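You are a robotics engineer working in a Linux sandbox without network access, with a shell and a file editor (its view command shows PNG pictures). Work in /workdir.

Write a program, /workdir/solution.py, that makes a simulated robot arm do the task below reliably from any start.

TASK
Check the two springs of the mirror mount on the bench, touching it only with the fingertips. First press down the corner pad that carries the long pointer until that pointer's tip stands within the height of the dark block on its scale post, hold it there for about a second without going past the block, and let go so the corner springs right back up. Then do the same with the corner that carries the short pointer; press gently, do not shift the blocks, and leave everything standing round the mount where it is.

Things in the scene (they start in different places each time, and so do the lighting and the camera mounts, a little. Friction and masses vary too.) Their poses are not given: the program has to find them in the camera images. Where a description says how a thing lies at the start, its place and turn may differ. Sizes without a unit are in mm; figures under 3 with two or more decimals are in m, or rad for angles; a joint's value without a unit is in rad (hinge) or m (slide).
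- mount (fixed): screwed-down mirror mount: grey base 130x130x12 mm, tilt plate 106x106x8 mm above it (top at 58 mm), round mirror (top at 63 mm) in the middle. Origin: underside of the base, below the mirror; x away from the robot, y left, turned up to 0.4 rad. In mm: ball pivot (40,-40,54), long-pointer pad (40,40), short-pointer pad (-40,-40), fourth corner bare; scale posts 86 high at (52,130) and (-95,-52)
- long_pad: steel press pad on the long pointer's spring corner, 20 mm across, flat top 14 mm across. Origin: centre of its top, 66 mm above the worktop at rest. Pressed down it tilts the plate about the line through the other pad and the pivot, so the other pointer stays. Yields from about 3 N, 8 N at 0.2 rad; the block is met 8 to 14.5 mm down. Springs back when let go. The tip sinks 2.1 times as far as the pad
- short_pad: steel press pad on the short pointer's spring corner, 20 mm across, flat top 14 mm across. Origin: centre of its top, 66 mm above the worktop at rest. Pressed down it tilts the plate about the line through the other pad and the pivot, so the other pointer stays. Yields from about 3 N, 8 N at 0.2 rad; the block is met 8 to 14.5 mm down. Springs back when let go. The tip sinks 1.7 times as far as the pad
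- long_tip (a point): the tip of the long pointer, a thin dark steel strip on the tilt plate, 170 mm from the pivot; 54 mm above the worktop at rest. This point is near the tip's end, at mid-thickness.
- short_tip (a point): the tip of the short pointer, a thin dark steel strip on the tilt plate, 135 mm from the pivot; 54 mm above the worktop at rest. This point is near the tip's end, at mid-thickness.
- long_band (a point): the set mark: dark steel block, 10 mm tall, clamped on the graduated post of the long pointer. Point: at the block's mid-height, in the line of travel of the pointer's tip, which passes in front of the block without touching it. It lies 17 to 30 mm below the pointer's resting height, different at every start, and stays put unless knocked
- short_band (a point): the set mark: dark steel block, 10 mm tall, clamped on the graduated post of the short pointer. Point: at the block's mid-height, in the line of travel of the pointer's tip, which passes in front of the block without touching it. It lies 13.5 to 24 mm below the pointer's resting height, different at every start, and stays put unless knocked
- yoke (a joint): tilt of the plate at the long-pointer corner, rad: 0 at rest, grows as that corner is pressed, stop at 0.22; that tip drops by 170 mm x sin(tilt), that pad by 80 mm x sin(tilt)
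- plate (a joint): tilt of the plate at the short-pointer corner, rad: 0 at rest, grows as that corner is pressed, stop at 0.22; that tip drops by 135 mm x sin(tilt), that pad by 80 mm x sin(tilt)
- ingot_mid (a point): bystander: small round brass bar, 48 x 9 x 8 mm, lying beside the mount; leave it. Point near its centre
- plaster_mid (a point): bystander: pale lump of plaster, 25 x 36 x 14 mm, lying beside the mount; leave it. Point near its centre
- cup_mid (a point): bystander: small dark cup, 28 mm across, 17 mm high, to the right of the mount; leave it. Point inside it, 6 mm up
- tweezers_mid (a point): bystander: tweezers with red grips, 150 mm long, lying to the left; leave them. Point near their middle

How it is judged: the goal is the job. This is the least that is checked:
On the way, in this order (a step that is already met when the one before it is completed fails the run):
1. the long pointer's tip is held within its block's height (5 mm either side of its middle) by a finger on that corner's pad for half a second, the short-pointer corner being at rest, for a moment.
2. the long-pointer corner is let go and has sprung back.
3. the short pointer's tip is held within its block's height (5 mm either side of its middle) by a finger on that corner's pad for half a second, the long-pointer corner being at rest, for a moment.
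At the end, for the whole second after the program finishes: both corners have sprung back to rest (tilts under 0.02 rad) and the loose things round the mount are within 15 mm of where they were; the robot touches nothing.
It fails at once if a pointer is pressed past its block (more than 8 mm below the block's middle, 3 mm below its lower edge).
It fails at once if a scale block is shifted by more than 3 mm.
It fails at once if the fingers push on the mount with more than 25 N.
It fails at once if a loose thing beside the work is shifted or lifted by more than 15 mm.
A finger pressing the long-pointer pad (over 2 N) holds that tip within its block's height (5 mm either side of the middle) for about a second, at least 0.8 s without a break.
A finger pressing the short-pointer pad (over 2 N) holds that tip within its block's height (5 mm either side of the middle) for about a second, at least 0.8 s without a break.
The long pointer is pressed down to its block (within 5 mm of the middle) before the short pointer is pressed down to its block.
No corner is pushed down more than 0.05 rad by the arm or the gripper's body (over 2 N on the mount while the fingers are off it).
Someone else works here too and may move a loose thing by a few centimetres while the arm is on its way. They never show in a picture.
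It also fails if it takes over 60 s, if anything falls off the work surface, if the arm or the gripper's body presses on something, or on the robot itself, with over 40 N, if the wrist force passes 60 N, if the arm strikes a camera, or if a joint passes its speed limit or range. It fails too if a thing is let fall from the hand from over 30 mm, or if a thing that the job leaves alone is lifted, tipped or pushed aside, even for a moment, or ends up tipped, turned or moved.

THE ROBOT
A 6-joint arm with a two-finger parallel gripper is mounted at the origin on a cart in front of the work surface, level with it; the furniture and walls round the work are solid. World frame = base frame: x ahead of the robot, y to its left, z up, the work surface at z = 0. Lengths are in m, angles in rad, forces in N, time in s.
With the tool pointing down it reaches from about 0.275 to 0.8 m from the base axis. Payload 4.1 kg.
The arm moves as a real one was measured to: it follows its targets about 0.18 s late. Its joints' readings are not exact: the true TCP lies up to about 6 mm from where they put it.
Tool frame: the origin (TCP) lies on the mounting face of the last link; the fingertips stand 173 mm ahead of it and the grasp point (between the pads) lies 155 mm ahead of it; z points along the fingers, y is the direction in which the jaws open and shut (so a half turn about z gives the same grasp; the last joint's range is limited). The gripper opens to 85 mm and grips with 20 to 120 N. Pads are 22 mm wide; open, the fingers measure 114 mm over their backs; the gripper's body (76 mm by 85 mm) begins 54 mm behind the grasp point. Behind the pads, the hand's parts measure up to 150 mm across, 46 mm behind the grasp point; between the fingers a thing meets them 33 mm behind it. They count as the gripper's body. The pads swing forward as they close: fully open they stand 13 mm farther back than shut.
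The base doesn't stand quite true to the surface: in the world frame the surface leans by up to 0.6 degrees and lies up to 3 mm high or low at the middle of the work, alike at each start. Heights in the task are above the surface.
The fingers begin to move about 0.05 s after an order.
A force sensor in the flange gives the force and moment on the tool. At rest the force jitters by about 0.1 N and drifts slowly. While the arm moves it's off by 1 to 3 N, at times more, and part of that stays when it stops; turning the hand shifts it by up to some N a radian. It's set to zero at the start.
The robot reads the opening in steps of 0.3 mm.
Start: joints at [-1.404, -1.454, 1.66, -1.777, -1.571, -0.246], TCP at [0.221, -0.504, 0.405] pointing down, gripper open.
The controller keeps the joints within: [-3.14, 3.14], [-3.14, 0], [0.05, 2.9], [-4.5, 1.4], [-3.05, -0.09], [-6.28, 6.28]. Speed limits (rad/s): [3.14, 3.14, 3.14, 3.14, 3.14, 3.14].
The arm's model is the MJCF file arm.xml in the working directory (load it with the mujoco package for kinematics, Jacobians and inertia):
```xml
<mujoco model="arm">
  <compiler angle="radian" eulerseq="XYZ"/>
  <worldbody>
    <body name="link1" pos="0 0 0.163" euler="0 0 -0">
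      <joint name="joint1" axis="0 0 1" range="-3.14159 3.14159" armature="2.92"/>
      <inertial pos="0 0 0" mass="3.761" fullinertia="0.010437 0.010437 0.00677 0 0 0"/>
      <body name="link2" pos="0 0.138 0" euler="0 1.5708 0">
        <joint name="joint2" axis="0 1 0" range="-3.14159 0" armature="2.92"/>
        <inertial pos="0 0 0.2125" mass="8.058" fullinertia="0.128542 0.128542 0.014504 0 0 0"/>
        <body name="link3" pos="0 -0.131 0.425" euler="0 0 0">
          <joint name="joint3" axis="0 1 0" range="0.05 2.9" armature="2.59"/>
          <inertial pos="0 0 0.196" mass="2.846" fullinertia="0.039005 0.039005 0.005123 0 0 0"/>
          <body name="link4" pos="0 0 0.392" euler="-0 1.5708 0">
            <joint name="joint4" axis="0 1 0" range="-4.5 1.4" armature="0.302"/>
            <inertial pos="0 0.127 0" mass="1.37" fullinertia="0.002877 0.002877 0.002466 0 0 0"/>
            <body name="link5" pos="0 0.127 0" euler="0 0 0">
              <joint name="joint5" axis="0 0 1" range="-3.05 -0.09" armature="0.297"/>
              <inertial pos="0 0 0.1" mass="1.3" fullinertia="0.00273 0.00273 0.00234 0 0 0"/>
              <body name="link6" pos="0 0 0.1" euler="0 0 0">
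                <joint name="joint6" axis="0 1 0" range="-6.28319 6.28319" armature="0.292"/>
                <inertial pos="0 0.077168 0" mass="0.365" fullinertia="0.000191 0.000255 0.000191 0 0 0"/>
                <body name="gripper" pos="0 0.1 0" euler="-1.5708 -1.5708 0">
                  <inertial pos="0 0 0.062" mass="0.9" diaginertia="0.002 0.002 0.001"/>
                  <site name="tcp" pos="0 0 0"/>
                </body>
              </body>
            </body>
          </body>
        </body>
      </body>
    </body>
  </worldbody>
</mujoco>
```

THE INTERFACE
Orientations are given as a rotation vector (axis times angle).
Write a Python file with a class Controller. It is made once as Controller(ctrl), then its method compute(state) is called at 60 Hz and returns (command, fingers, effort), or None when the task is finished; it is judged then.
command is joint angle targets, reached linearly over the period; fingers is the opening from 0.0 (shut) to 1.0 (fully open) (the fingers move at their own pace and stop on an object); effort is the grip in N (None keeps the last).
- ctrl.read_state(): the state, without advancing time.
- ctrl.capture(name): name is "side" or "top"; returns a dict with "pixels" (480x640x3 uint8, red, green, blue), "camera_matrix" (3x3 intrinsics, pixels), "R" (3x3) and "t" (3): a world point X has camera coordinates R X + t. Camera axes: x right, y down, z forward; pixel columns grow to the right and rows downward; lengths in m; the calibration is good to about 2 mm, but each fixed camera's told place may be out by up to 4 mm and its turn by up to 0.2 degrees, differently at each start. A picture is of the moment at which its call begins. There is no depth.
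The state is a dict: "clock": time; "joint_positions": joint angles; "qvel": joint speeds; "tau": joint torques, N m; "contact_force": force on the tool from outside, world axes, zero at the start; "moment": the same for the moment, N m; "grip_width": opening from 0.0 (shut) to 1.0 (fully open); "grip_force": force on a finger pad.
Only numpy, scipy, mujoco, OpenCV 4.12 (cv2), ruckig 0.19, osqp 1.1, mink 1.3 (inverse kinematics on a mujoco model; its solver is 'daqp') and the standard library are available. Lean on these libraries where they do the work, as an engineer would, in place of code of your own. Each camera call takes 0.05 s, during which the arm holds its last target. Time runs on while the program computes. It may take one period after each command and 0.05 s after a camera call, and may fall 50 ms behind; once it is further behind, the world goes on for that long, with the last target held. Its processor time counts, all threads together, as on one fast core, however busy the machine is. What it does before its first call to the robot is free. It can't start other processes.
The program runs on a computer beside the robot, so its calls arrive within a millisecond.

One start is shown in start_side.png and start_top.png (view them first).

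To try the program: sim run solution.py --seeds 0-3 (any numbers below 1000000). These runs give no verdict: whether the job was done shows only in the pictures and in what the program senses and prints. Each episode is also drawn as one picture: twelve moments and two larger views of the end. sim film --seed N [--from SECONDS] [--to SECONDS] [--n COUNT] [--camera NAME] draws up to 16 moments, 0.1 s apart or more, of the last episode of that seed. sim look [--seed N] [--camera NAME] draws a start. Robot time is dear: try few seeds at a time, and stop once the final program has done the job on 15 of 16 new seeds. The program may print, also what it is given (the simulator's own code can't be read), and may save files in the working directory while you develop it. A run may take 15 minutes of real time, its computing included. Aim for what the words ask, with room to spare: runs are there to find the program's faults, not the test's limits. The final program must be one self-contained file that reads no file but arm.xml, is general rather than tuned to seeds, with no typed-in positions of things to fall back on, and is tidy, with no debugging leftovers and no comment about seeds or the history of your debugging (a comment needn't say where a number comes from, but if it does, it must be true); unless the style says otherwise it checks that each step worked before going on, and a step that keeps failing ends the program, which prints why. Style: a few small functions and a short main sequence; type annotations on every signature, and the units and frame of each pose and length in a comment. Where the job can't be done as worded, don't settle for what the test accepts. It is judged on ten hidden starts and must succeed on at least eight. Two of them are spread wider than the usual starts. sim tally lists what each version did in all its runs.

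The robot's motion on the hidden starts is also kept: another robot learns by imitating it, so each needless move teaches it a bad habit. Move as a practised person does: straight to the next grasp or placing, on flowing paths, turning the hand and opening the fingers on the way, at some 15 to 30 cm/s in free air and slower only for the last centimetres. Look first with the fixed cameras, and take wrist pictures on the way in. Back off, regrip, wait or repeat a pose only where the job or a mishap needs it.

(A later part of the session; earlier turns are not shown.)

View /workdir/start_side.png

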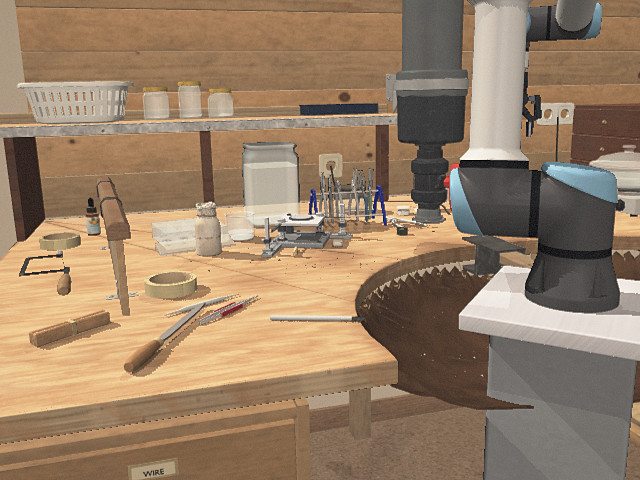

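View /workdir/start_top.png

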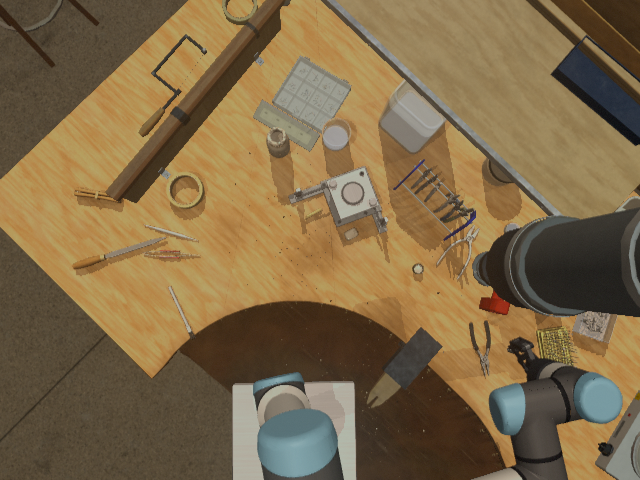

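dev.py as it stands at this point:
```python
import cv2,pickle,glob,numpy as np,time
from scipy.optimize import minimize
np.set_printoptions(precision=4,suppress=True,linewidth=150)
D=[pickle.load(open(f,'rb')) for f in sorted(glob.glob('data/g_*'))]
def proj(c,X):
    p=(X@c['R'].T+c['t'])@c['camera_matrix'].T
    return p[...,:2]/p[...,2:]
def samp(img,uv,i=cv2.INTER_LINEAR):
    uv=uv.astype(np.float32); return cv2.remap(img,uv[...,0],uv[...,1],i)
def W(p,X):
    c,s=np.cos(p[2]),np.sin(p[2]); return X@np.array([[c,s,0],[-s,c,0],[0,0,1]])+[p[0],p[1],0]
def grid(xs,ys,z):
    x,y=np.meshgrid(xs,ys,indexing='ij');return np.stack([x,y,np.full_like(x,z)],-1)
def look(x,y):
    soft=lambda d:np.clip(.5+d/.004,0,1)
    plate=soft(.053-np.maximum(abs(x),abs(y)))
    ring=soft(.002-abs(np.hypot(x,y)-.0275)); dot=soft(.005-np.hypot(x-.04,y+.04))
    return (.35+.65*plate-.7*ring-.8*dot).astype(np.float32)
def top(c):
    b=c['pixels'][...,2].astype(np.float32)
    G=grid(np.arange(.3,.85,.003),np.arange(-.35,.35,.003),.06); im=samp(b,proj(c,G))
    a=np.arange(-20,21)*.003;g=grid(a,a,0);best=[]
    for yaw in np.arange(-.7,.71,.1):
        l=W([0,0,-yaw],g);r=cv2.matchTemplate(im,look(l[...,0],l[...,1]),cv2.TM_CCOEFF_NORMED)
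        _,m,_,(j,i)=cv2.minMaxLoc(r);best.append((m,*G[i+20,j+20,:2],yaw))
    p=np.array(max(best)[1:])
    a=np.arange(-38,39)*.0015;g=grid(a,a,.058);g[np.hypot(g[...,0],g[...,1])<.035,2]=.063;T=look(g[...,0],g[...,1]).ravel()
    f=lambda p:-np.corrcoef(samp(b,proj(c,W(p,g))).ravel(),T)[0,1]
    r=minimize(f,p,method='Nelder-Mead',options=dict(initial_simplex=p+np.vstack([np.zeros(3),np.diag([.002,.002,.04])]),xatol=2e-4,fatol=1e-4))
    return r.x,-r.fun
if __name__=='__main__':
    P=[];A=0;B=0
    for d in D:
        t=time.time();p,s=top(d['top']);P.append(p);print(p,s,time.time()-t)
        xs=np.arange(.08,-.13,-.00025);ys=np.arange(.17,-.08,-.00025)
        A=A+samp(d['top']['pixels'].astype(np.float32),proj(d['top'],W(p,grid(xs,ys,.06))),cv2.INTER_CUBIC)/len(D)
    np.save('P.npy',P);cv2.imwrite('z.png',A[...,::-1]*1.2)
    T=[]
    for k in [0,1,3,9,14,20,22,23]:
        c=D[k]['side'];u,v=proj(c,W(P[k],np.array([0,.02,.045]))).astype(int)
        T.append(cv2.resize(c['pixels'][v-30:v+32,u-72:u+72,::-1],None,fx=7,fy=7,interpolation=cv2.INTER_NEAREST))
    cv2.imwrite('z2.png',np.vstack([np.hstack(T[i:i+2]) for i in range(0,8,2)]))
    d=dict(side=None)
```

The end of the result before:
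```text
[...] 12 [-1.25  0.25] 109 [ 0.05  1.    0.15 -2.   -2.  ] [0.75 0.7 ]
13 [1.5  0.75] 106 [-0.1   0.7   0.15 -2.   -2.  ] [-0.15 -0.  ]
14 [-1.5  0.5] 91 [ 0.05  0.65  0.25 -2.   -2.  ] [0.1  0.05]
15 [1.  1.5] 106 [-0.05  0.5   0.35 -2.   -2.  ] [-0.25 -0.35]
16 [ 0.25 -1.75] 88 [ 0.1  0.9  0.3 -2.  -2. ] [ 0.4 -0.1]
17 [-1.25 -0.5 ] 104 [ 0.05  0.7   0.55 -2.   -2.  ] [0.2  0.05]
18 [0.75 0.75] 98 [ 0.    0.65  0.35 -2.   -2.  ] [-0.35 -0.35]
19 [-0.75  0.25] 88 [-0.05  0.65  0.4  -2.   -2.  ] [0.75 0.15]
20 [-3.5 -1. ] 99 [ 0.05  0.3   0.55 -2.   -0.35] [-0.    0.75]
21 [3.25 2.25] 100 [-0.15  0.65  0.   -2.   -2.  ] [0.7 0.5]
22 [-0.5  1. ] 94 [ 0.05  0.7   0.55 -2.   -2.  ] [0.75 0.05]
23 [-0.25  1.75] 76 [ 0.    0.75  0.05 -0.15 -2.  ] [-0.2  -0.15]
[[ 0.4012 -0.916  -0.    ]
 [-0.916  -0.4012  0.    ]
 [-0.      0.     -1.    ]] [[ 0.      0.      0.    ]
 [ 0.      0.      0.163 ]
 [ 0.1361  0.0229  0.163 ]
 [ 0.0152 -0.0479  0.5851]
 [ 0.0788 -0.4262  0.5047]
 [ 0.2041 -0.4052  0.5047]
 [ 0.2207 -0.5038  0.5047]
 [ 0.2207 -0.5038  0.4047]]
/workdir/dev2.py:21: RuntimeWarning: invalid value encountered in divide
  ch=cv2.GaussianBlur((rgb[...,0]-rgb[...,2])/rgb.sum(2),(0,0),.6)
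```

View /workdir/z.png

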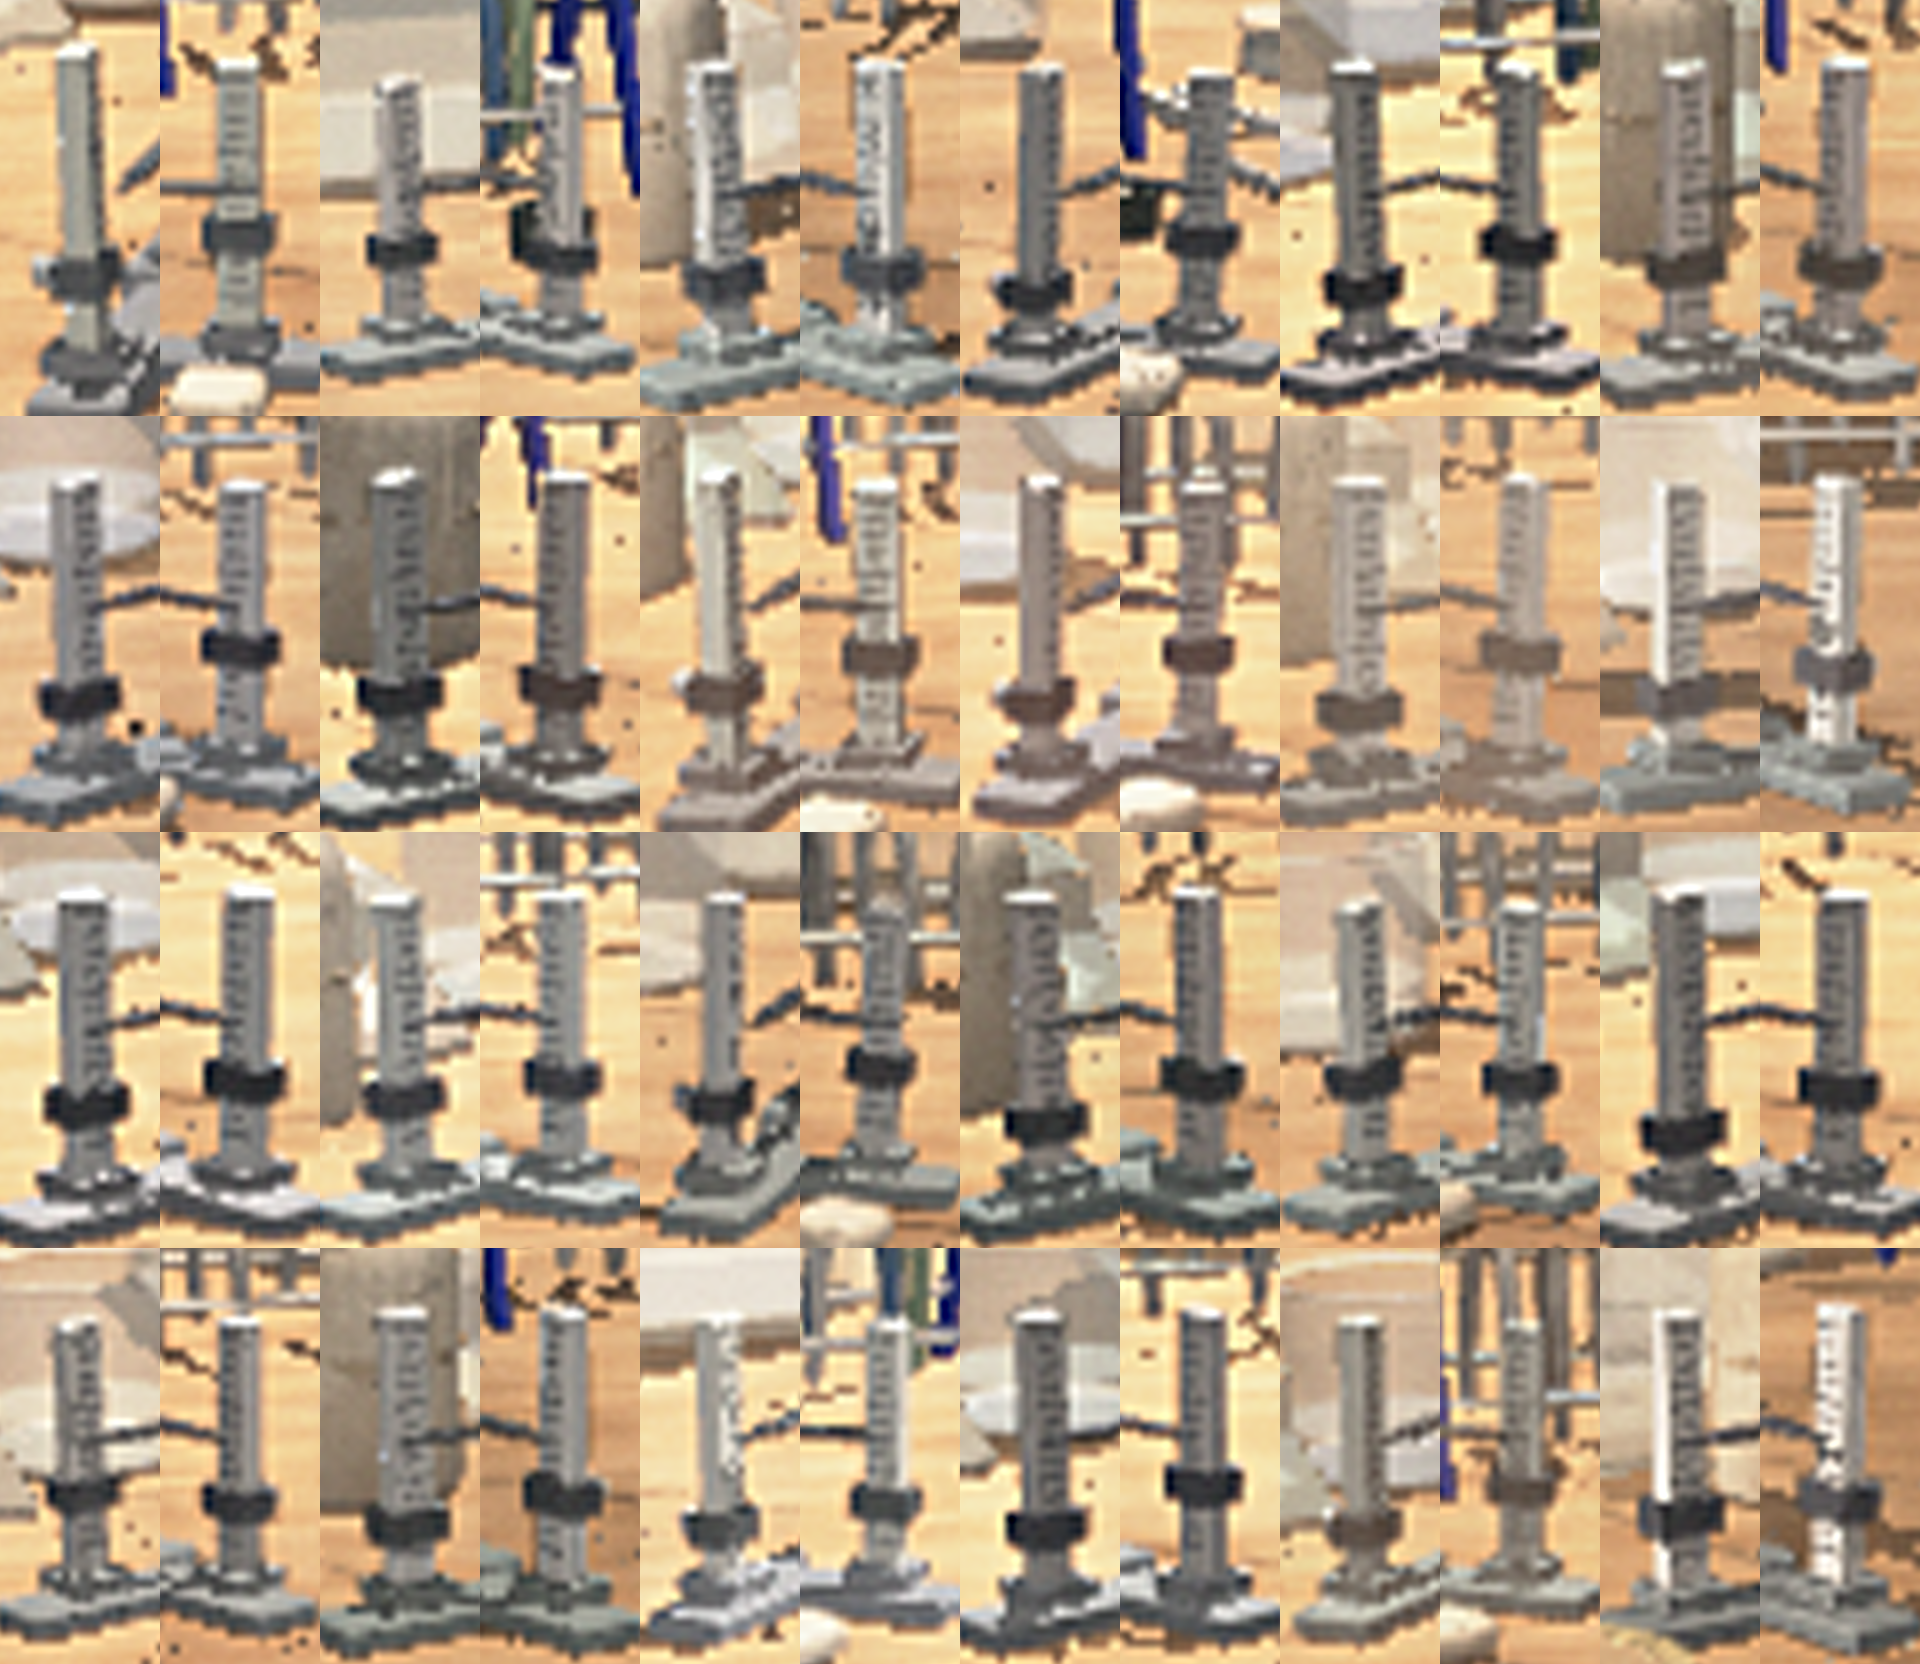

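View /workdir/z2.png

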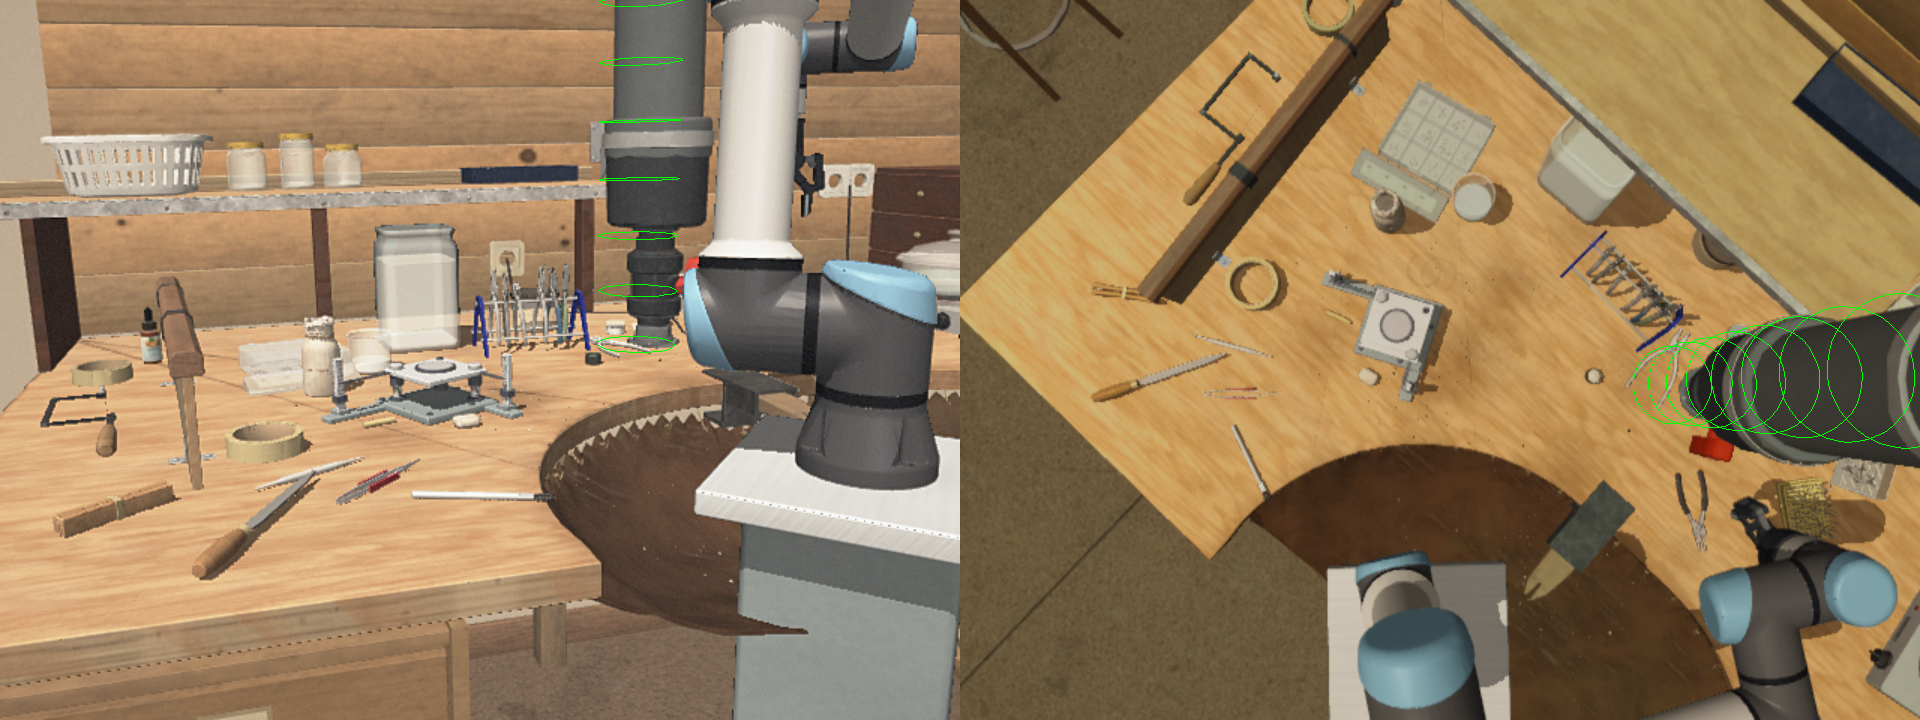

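```bash
cd /workdir; cat > solution.py <<'E'
"""Check the two springs of a mirror mount by pressing each pointer down to its block.

The top camera finds the mount, the side camera reads the blocks and the pointers,
and the force sensor finds the height of each pad under the shut fingertips.

Units are m, rad, N and s unless a comment says otherwise. "World" is the robot's base
frame; "mount" has its origin under the mirror, on the underside of the base.
"""
from collections import deque
from dataclasses import dataclass
from typing import Any, Generator, Iterator

import cv2
import mink
import mujoco
import numpy as np
import ruckig
from scipy.interpolate import BPoly
from scipy.ndimage import gaussian_filter1d
from scipy.optimize import minimize

Array = np.ndarray
Picture = dict[str, Array]  # as returned by ctrl.capture
Motion = Iterator[Array]  # joint targets, one per period

DT = 1 / 60
UP = np.array([0.0, 0.0, 1.0])

# The mount's own geometry: m, mount frame.
PIVOT = np.array([0.040, -0.040, 0.054])
PAD_ARM = 0.080  # pivot to the centre of a pad
PAD_EDGE_ARM = 0.073  # pivot to the edge of a pad's flat top, which bears the finger once tilted
PAD_TOP = 0.066
PLATE_HALF, PLATE_TOP, PLATE_BOTTOM = 0.053, 0.058, 0.050
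MIRROR_TOP = 0.063
RING_INNER, RING_OUTER = 0.026, 0.030  # radii of the dark ring round the mirror
BLOCK_HALF = 0.005  # half the height of a block
BLOCK_FACE = 0.006  # from a post's axis to where the block is seen against the post

# The hand and its motion.
FINGER_LENGTH = 0.173  # m, TCP to fingertips along the tool's z
GRIP = 30.0  # N, keeps the fingers shut
TRAVEL_SPEED, TOUCH_SPEED = 0.30, 0.02  # m/s
ACCELERATION, JERK = 0.7, 5.0  # m/s^2, m/s^3
FIRST_GAP, NEXT_GAP = 0.014, 0.006  # m above a pad where the slow descent starts
TOUCH_FORCE = 1.5  # N, rise that marks the touch
FORCE_LIMIT = 16.0  # N, well above what a spring needs
SETTLE_TIME, HOLD_TIME = 0.3, 0.7  # s
TIP_TOLERANCE = 0.002  # m, pointer tip from the middle of its block
REST_TILT = 0.02  # rad, a corner below this has sprung back
TRIES = 3


class StepFailed(Exception):
    """A step did not work; the message says why."""


@dataclass(frozen=True)
class Corner:
    """One sprung corner of the plate; m, mount frame."""

    name: str
    heading: Array  # unit vector from the pivot along the pad and the pointer
    reach: float  # pivot to pointer tip
    post: Array  # foot of the scale post
    drops: tuple[float, float]  # least and greatest depth of the block below the resting tip


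LONG = Corner("long", np.array([0.0, 1.0, 0.0]), 0.170, np.array([0.052, 0.130, 0.0]), (0.017, 0.030))
SHORT = Corner("short", np.array([-1.0, 0.0, 0.0]), 0.135, np.array([-0.095, -0.052, 0.0]), (0.0135, 0.024))


# ---------------------------------------------------------------- vision

def turn(yaw: float) -> Array:
    """Rotation matrix for `yaw` rad about z."""
    return cv2.Rodrigues(yaw * UP)[0]


def to_world(pose: Array, points: Array) -> Array:
    """Mount-frame points in the world frame; `pose` is the mount's world (x m, y m, yaw rad)."""
    return points @ turn(pose[2]).T + [pose[0], pose[1], 0.0]


def project(picture: Picture, points: Array) -> Array:
    """Pixel (column, row) of world points."""
    rays = (points @ picture["R"].T + picture["t"]) @ picture["camera_matrix"].T
    return rays[..., :2] / rays[..., 2:]


def sample(image: Array, pixels: Array) -> Array:
    """Image values at sub-pixel (column, row) positions."""
    where = pixels.reshape(-1, pixels.shape[-2], 2).astype(np.float32)
    return cv2.remap(image, where, None, cv2.INTER_CUBIC).reshape(pixels.shape[:-1])


def grid(xs: Array, ys: Array, z: float) -> Array:
    """Level grid of points, indexed [x, y]."""
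    return np.stack(np.broadcast_arrays(xs[:, None], ys[None, :], z), axis=-1)


def plan_shade(points: Array) -> Array:
    """Expected brightness from above at mount-frame points: pale plate, dark ring and pivot screw."""
    x, y = points[..., 0], points[..., 1]
    inside = [PLATE_HALF - np.maximum(abs(x), abs(y)),
              (RING_OUTER - RING_INNER) / 2 - abs(np.hypot(x, y) - (RING_OUTER + RING_INNER) / 2),
              0.005 - np.hypot(x - PIVOT[0], y - PIVOT[1])]
    plate, ring, screw = np.clip(0.5 + np.array(inside) / 0.004, 0, 1)
    return (0.35 + 0.65 * plate - 0.7 * ring - 0.8 * screw).astype(np.float32)


def find_mount(top: Picture) -> Array:
    """The mount's world pose (x m, y m, yaw rad), by matching its plan to the top picture."""
    blue = top["pixels"][..., 2].astype(np.float32)  # the wood is dark in blue, the plate bright
    step, half = 0.003, 20
    bench = grid(np.arange(0.25, 0.9, step), np.arange(-0.4, 0.4, step), PLATE_TOP)  # world
    plan = sample(blue, project(top, bench))
    ticks = np.arange(-half, half + 1) * step
    matches = []
    for yaw in np.linspace(-0.75, 0.75, 11):
        scores = cv2.matchTemplate(plan, plan_shade(grid(ticks, ticks, 0.0) @ turn(yaw)), cv2.TM_CCOEFF_NORMED)
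        _, score, _, (j, i) = cv2.minMaxLoc(scores)
        matches.append((score, *bench[i + half, j + half, :2], yaw))

    ticks = np.linspace(-0.057, 0.057, 77)
    points = grid(ticks, ticks, PLATE_TOP)  # mount
    points[np.hypot(points[..., 0], points[..., 1]) < RING_OUTER + 0.005, 2] = MIRROR_TOP
    shade = plan_shade(points).ravel()

    def misfit(pose: Array) -> float:
        return -np.corrcoef(sample(blue, project(top, to_world(pose, points))).ravel(), shade)[0, 1]

    simplex = np.array(max(matches)[1:]) + np.vstack([np.zeros(3), np.diag([0.002, 0.002, 0.05])])
    fit = minimize(misfit, simplex[0], method="Nelder-Mead",
                   options={"initial_simplex": simplex, "xatol": 3e-4, "fatol": 1e-4})
    if -fit.fun < 0.6:
        raise StepFailed(f"the mount is not found in the top picture (match {-fit.fun:.2f})")
    return fit.x


def brightness(picture: Picture) -> Array:
    """Lightly smoothed grey image."""
    return cv2.GaussianBlur(picture["pixels"].astype(np.float32) @ np.full(3, 1 / 3, np.float32), (0, 0), 0.6)


def dark_line(image: Array, pixels: Array) -> Array:
    """How much darker a line of pixels is than the image just above and just below it."""
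    beside = np.minimum(sample(image, pixels - [0, 2]), sample(image, pixels + [0, 2]))
    return (beside - sample(image, pixels)).mean(axis=-1)


def pointer_points(corner: Corner) -> Array:
    """Mount-frame points along the free part of a resting pointer, short of its post."""
    return PIVOT + np.linspace(0.102, corner.reach - 0.013, 24)[:, None] * corner.heading


def tilted(points: Array, corner: Corner, tilts: Array) -> Array:
    """Mount-frame points of the plate with `corner` pressed by each of `tilts` rad, [tilt, point]."""
    axis = np.cross(UP, corner.heading)
    return np.array([PIVOT + (points - PIVOT) @ cv2.Rodrigues(tilt * axis)[0].T for tilt in tilts])


class SideView:
    """Reads blocks and tilts from the side camera, against a picture of the mount at rest.

    Every height is taken relative to the mount's own parts, so calibration errors drop out.
    """

    def __init__(self, side: Picture, pose: Array) -> None:
        self.camera, self.pose, self.rest = side, pose, brightness(side)
        eye = (-side["R"].T @ side["t"] - to_world(pose, np.zeros(3))) @ turn(pose[2])  # mount
        bearing = np.arctan2(eye[1], eye[0])
        self.facing = turn(bearing)[:, 0]  # level unit vector towards the camera, mount
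        self.ring = np.array([turn(bearing + angle) @ [RING_OUTER, 0.0, (PLATE_TOP + MIRROR_TOP) / 2]
                              for angle in np.linspace(-1.5, 1.5, 32)])  # near wall of the ring, mount
        self.shift = np.zeros(2)  # pixels, from the calibrated place of the mount to the seen one
        ticks = np.arange(-9, 9, 0.25)
        shifts = grid(ticks, ticks, 0.0)[..., :2].reshape(-1, 1, 2)
        contrast = dark_line(self.rest, self.pixels(self.ring) + shifts)
        if contrast.max() < 20:
            raise StepFailed("the mirror's ring is not found in the side picture")
        self.shift = shifts[contrast.argmax(), 0]

    def pixels(self, points: Array) -> Array:
        """Pixel (column, row) of mount-frame points."""
        return project(self.camera, to_world(self.pose, points)) + self.shift

    def block_drop(self, corner: Corner) -> float:
        """Depth in m of the middle of a block below its resting pointer."""
        offsets = np.linspace(-0.003, 0.003, 61)
        pointer = self.pixels(pointer_points(corner) + offsets[:, None, None] * UP)
        tip_height = PIVOT[2] + offsets[dark_line(self.rest, pointer).argmax()]

        step = 0.0001
        span = round(BLOCK_HALF / step)
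        drops = np.arange(corner.drops[0] - 0.003 - BLOCK_HALF, corner.drops[1] + 0.003 + BLOCK_HALF, step)
        across = np.linspace(-0.003, 0.003, 5)[:, None] * np.cross(UP, self.facing)
        face = corner.post + BLOCK_FACE * self.facing + across + (tip_height - drops)[:, None, None] * UP
        profile = np.log(sample(self.rest, self.pixels(face)).mean(axis=-1) + 10)
        slope = gaussian_filter1d(profile, 0.001 / step, order=1, mode="nearest") / step
        edges = slope[2 * span:] - slope[:-2 * span]  # darkening above the middle, brightening below
        if edges.max() < 40:
            raise StepFailed(f"the {corner.name} pointer's block is not found")
        return float(drops[span + edges.argmax()])

    def tilt(self, side: Picture, corner: Corner) -> float:
        """Tilt of a corner in rad: the one that best carries the resting edges into `side`."""
        rim = [np.linspace([-PLATE_HALF, PLATE_HALF, z], [*end, z], 16)
               for z in (PLATE_TOP, PLATE_BOTTOM) for end in ((0.02, PLATE_HALF), (-PLATE_HALF, -0.02))]
        points = np.vstack([pointer_points(corner), self.ring, *rim])  # mount
        points = (points + np.array([-0.002, 0.0, 0.002])[:, None, None] * UP).reshape(-1, 3)
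        tilts = np.arange(-0.03, 0.24, 0.002)

        def edges(image: Array, where: Array) -> Array:
            return np.tanh(sample(cv2.Sobel(image, -1, 0, 1, ksize=1), self.pixels(where)) / 60)

        before = edges(self.rest, points)
        after = edges(brightness(side), tilted(points, corner, tilts))
        match = after @ before / (np.linalg.norm(after, axis=1) * np.linalg.norm(before) + 1e-9)
        if match.max() < 0.4:
            raise StepFailed(f"the {corner.name} pointer is not seen (match {match.max():.2f})")
        return float(tilts[match.argmax()])


# ---------------------------------------------------------------- motion

class Arm:
    """Joint targets for a downward-pointing hand, from fingertip positions in the world frame."""

    def __init__(self) -> None:
        model = mujoco.MjModel.from_xml_path("arm.xml")
        self.commanded, self.measured = mink.Configuration(model), mink.Configuration(model)
        self.task = mink.FrameTask("tcp", "site", position_cost=1.0, orientation_cost=0.5)
        self.state: dict[str, Any] = {}
        self.tip = np.zeros(3)  # commanded fingertip position, m, world
        self.yaw = 0.0  # commanded bearing of the tool's x axis, rad, world

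    def start(self, state: dict[str, Any]) -> None:
        """Take the present pose as the commanded one."""
        self.state = state
        self.commanded.update(np.array(state["joint_positions"]))
        x_axis = self.commanded.get_transform_frame_to_world("tcp", "site").rotation().as_matrix()[:, 0]
        self.tip, self.yaw = self.measured_tip(), float(np.arctan2(x_axis[1], x_axis[0]))

    def measured_tip(self) -> Array:
        """Fingertip position by the joint readings, m, world."""
        self.measured.update(np.array(self.state["joint_positions"]))
        return self.measured.get_transform_frame_to_world("tcp", "site").apply(FINGER_LENGTH * UP)

    def push(self) -> float:
        """Upward force on the hand, N, including the sensor's offset."""
        return float(self.state["contact_force"][2])

    def aim(self, tip: Array, yaw: float) -> Array:
        """Joint targets for the fingertips at `tip` (m, world), a small step from the last ones."""
        self.tip, self.yaw = tip, yaw
        down = mink.SO3.from_matrix(turn(yaw) @ np.diag([1.0, -1.0, -1.0]))
        self.task.set_target(mink.SE3.from_rotation_and_translation(down, tip + FINGER_LENGTH * UP))
        for _ in range(2):
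            velocity = mink.solve_ik(self.commanded, [self.task], DT, "daqp", damping=1e-6)
            self.commanded.integrate_inplace(velocity, DT)
        return self.commanded.q


def timing(length: float, top_speed: float, first_speed: float, last_speed: float) -> Array:
    """Jerk-limited distances in m along a path, one per period; speeds in m/s."""
    goal, profile = ruckig.InputParameter(1), ruckig.Trajectory(1)
    goal.current_position, goal.current_velocity = [0.0], [first_speed]
    goal.target_position, goal.target_velocity = [length], [last_speed]
    goal.max_velocity, goal.max_acceleration, goal.max_jerk = [top_speed], [ACCELERATION], [JERK]
    ruckig.Ruckig(1).calculate(goal, profile)
    times = np.linspace(0, profile.duration, max(round(profile.duration / DT), 1) + 1)[1:]
    return np.array([profile.at_time(time)[0][0] for time in times])


def sweep(arm: Arm, controls: list[Array], yaw: float, last_speed: float) -> Motion:
    """Follow the Bezier curve from the fingertips through `controls` (m, world), turning to `yaw`."""
    curve = BPoly(np.array([arm.tip, *controls])[:, None], [0, 1])
    knots = np.linspace(0, 1, 400)
    lengths = np.r_[0, np.cumsum(np.linalg.norm(np.diff(curve(knots), axis=0), axis=1))]
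    first_yaw = arm.yaw
    for distance in timing(lengths[-1], TRAVEL_SPEED, 0.0, last_speed):
        share = min(distance / (0.85 * lengths[-1]), 1.0)
        yield arm.aim(curve(np.interp(distance, lengths, knots)),
                      first_yaw + (yaw - first_yaw) * share ** 2 * (3 - 2 * share))


def sink(arm: Arm, height: float, first_speed: float, unloaded: float) -> Motion:
    """Move slowly to `height` (m, world) and settle; `unloaded` is the force reading in free air."""
    start = arm.tip
    path = timing(start[2] - height, TOUCH_SPEED, first_speed, 0.0)
    for distance in np.pad(path, (0, round(SETTLE_TIME / DT)), mode="edge"):
        if arm.push() - unloaded > FORCE_LIMIT:
            raise StepFailed("the pad does not yield to a gentle push")
        yield arm.aim(start - distance * UP, arm.yaw)


def touch(arm: Arm, lowest: float) -> Generator[Array, None, tuple[float, float]]:
    """Descend until the force steps up; returns the height there (m, world) and the force before it."""
    recent: deque[tuple[float, float]] = deque(maxlen=9)
    while arm.measured_tip()[2] > lowest:
        recent.append((arm.measured_tip()[2], arm.push()))
        heights, forces = np.array(recent).T
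        unloaded = float(np.median(forces[:4]))
        if len(recent) == recent.maxlen and forces[-2:].min() > unloaded + TOUCH_FORCE:
            return float(heights[-3:-1].mean()), unloaded
        yield arm.aim(arm.tip - TOUCH_SPEED * DT * UP, arm.yaw)
    raise StepFailed("no pad is felt under the fingers")


# ---------------------------------------------------------------- the job

def pad_travel(corner: Corner, drop: float) -> float:
    """Finger travel in m that lowers a pointer's tip by `drop` m."""
    tilt = np.arcsin(drop / corner.reach)
    return float(PAD_EDGE_ARM * np.sin(tilt) + (PAD_TOP - PIVOT[2]) * (1 - np.cos(tilt)))


def press_point(pose: Array, corner: Corner, height: float) -> Array:
    """World point at `height` over a pad, between its centre and its bearing edge."""
    x, y, _ = to_world(pose, PIVOT + (PAD_ARM + PAD_EDGE_ARM) / 2 * corner.heading)
    return np.array([x, y, height])


def survey(ctrl: Any) -> tuple[SideView, list[float]]:
    """Find the mount and the depths in m of the long and the short pointer's blocks."""
    for _ in range(TRIES):
        try:
            view = SideView(ctrl.capture("side"), find_mount(ctrl.capture("top")))
            return view, [view.block_drop(corner) for corner in (LONG, SHORT)]
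        except StepFailed as failure:
            reason = failure
    raise reason


def approach(arm: Arm, pose: Array) -> Motion:
    """Swing in to the long pointer's pad, bowing towards the base to clear what stands on the bench."""
    goal = press_point(pose, LONG, PAD_TOP + FIRST_GAP)
    above = np.array([goal[0], goal[1], arm.tip[2]])
    bow = (0.7 * arm.tip + 0.3 * above) * [0.85, 0.85, 1.0]
    across = pose[2] - np.pi / 4  # the fingertips' long side lies along the ring at both pads
    yaw = arm.yaw + (across - arm.yaw + np.pi / 2) % np.pi - np.pi / 2
    yield from sweep(arm, [bow, above, goal + 0.07 * UP, goal], yaw, TOUCH_SPEED)


def hop(arm: Arm, goal: Array) -> Motion:
    """Rise off one pad and arch over the mirror, arriving downwards at `goal` (m, world)."""
    lifted = np.array([arm.tip[0], arm.tip[1], goal[2] + 0.035])
    yield from sweep(arm, [lifted, lifted, goal + 0.035 * UP, goal + 0.02 * UP, goal], arm.yaw, TOUCH_SPEED)


def press(ctrl: Any, arm: Arm, view: SideView, corner: Corner, drop: float) -> Generator[Array, None, float]:
    """Press a pointer `drop` m down to its block and hold it; returns the pad's height (m, world)."""
    pad_height, unloaded = yield from touch(arm, arm.tip[2] - 2 * FIRST_GAP)
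    yield from sink(arm, pad_height - pad_travel(corner, drop), TOUCH_SPEED, unloaded)
    for _ in range(TRIES):
        error = drop - corner.reach * np.sin(view.tilt(ctrl.capture("side"), corner))
        if abs(error) <= TIP_TOLERANCE:
            break
        trim = np.clip(error, -BLOCK_HALF, BLOCK_HALF) * PAD_EDGE_ARM / corner.reach
        yield from sink(arm, arm.tip[2] - trim, 0.0, unloaded)
    else:
        raise StepFailed(f"the {corner.name} pointer does not settle at its block")
    for _ in range(round(HOLD_TIME / DT)):
        if arm.push() - unloaded < TOUCH_FORCE:
            raise StepFailed(f"the finger has slipped off the {corner.name} pointer's pad")
        yield arm.commanded.q
    print(f"{corner.name} pointer held {error * 1e3:+.1f} mm from its block's middle, {drop * 1e3:.1f} mm down")
    return pad_height


def check_sprung_back(ctrl: Any, view: SideView, corner: Corner) -> None:
    """Fail unless a corner is seen at rest."""
    if not any(view.tilt(ctrl.capture("side"), corner) < REST_TILT for _ in range(TRIES)):
        raise StepFailed(f"the {corner.name} pointer's corner has not sprung back")


def withdraw(arm: Arm) -> Motion:
    """Lift the fingers clear of the mount."""
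    yield from sweep(arm, [arm.tip + 0.06 * UP], arm.yaw, 0.0)


def check_springs(ctrl: Any, arm: Arm) -> Motion:
    """The main sequence."""
    try:
        view, (long_drop, short_drop) = survey(ctrl)
        yield from approach(arm, view.pose)
        pad_height = yield from press(ctrl, arm, view, LONG, long_drop)
        yield from hop(arm, press_point(view.pose, SHORT, pad_height + NEXT_GAP))
        check_sprung_back(ctrl, view, LONG)
        yield from press(ctrl, arm, view, SHORT, short_drop)
        yield from withdraw(arm)
        check_sprung_back(ctrl, view, SHORT)
        print("both corners sprang back")
    except StepFailed as failure:
        print(f"stopped: {failure}")
        if arm.tip[2] < PAD_TOP + 2 * FIRST_GAP:
            yield from withdraw(arm)


class Controller:
    """Steps the main sequence once per control period, with the fingers shut."""

    def __init__(self, ctrl: Any) -> None:
        self.arm = Arm()
        self.arm.start(ctrl.read_state())
        self.motion = check_springs(ctrl, self.arm)

    def compute(self, state: dict[str, Any]) -> tuple[Array, float, float] | None:
        self.arm.state = state
        joints = next(self.motion, None)
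        return None if joints is None else (joints, 0.0, GRIP)
E
cat > wrap.txt <<'E'

import pickle,time as _t
_C=Controller
class _Spy:
    def __init__(s,c): s.c=c;s.pics=[]
    def read_state(s): return s.c.read_state()
    def capture(s,n):
        t=s.c.read_state()['clock'];p=s.c.capture(n);s.pics.append((t,n,p));return p
class Controller(_C):
    def __init__(s,c):
        s.spy=_Spy(c);s.log=[];super().__init__(s.spy)
    def compute(s,st):
        r=super().compute(st)
        s.log.append(np.r_[st['clock'],s.arm.tip,s.arm.measured_tip(),st['contact_force'],st['moment'],st['grip_width'],st['grip_force']])
        if r is None: pickle.dump((np.array(s.log),s.spy.pics),open('data/r_%d.pkl'%(_t.time()*1000),'wb'))
        return r
E
cat > dev3.py <<'E'
from dev import D,np,cv2,time
import solution as S
T=[]
for k,d in enumerate(D):
    t=time.time();p=S.find_mount(d['top']);v=S.SideView(d['side'],p);dr=[v.block_drop(c) for c in(S.LONG,S.SHORT)];t1=time.time()
    v2=S.SideView(d['side2'],S.find_mount(d['top2']));dr2=[v2.block_drop(c) for c in(S.LONG,S.SHORT)];t2=time.time()
    print(k,p,np.array(dr+dr2)*1e3,round(v.tilt(d['side2'],S.LONG),3),round(t1-t,3),round(time.time()-t2,3))
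E
python dev3.py
```

```text
0 [0.5504 0.077  0.3601] [21.8 14.6 21.9 14.5] 0.0 0.315 0.037
1 [ 0.5653 -0.1837 -0.3935] [20.4 23.7 20.4 23.7] 0.0 0.194 0.03
2 [ 0.5771  0.022  -0.3379] [27.5 24.2 27.4 24.2] 0.0 0.199 0.036
3 [ 0.4887 -0.1255  0.0699] [31.  17.  30.7 16.9] 0.0 0.202 0.034
4 [ 0.5495 -0.0586 -0.1716] [29.5 18.7 29.4 18.7] 0.0 0.194 0.034
5 [ 0.5735  0.0307 -0.3492] [22.2 24.3 22.2 24.5] 0.0 0.209 0.034
6 [ 0.5582 -0.0289 -0.0987] [27.4 14.4 27.2 14.3] 0.0 0.209 0.035
7 [ 0.585   0.0414 -0.2254] [25.2 25.  25.1 25.2] 0.0 0.201 0.04
8 [0.5834 0.0456 0.2291] [23.1 16.  23.1 16. ] 0.0 0.203 0.035
9 [ 0.6052 -0.0668  0.2229] [28.6 16.6 28.5 16.7] 0.0 0.218 0.035
10 [ 0.5605  0.0317 -0.2823] [29.  14.9 28.9 15.1] 0.0 0.196 0.039
11 [ 0.5479 -0.0348 -0.3812] [25.9 20.2 25.9 20.2] 0.0 0.2 0.035
12 [ 0.5311  0.0108 -0.2602] [23.  18.1 22.9 18.2] 0.0 0.216 0.019
13 [ 0.6008 -0.026  -0.1938] [22.4 18.9 22.3 19.1] 0.0 0.097 0.026
14 [ 0.5945 -0.0505  0.2941] [23.7 16.4 24.2 16.4] 0.0 0.12 0.02
15 [ 0.5769  0.0094 -0.3617] [29.  18.  29.1 17.9] 0.0 0.101 0.033
16 [ 0.5944 -0.0891 -0.1092] [17.7 19.7 17.7 19.6] 0.0 0.19 0.036
17 [ 0.5462  0.0192 -0.1288] [30.4 20.2 30.5 20.2] 0.0 0.194 0.035
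18 [ 0.5959 -0.0759 -0.3348] [17.9 21.7 17.9 21.7] 0.0 0.198 0.035
19 [ 0.5747  0.0425 -0.3514] [25.7 17.9 25.7 18. ] 0.0 0.213 0.034
20 [ 0.5635 -0.1292  0.0286] [27.5 21.1 27.5 21. ] 0.0 0.215 0.033
21 [ 0.5573 -0.0208 -0.331 ] [26.6 16.2 26.6 16.2] 0.0 0.193 0.033
22 [ 0.6581 -0.1118  0.1209] [27.6 17.7 27.7 17.8] 0.0 0.202 0.033
23 [ 0.6168  0.057  -0.3125] [22.2 20.1 22.2 20.3] 0.0 0.197 0.028
```

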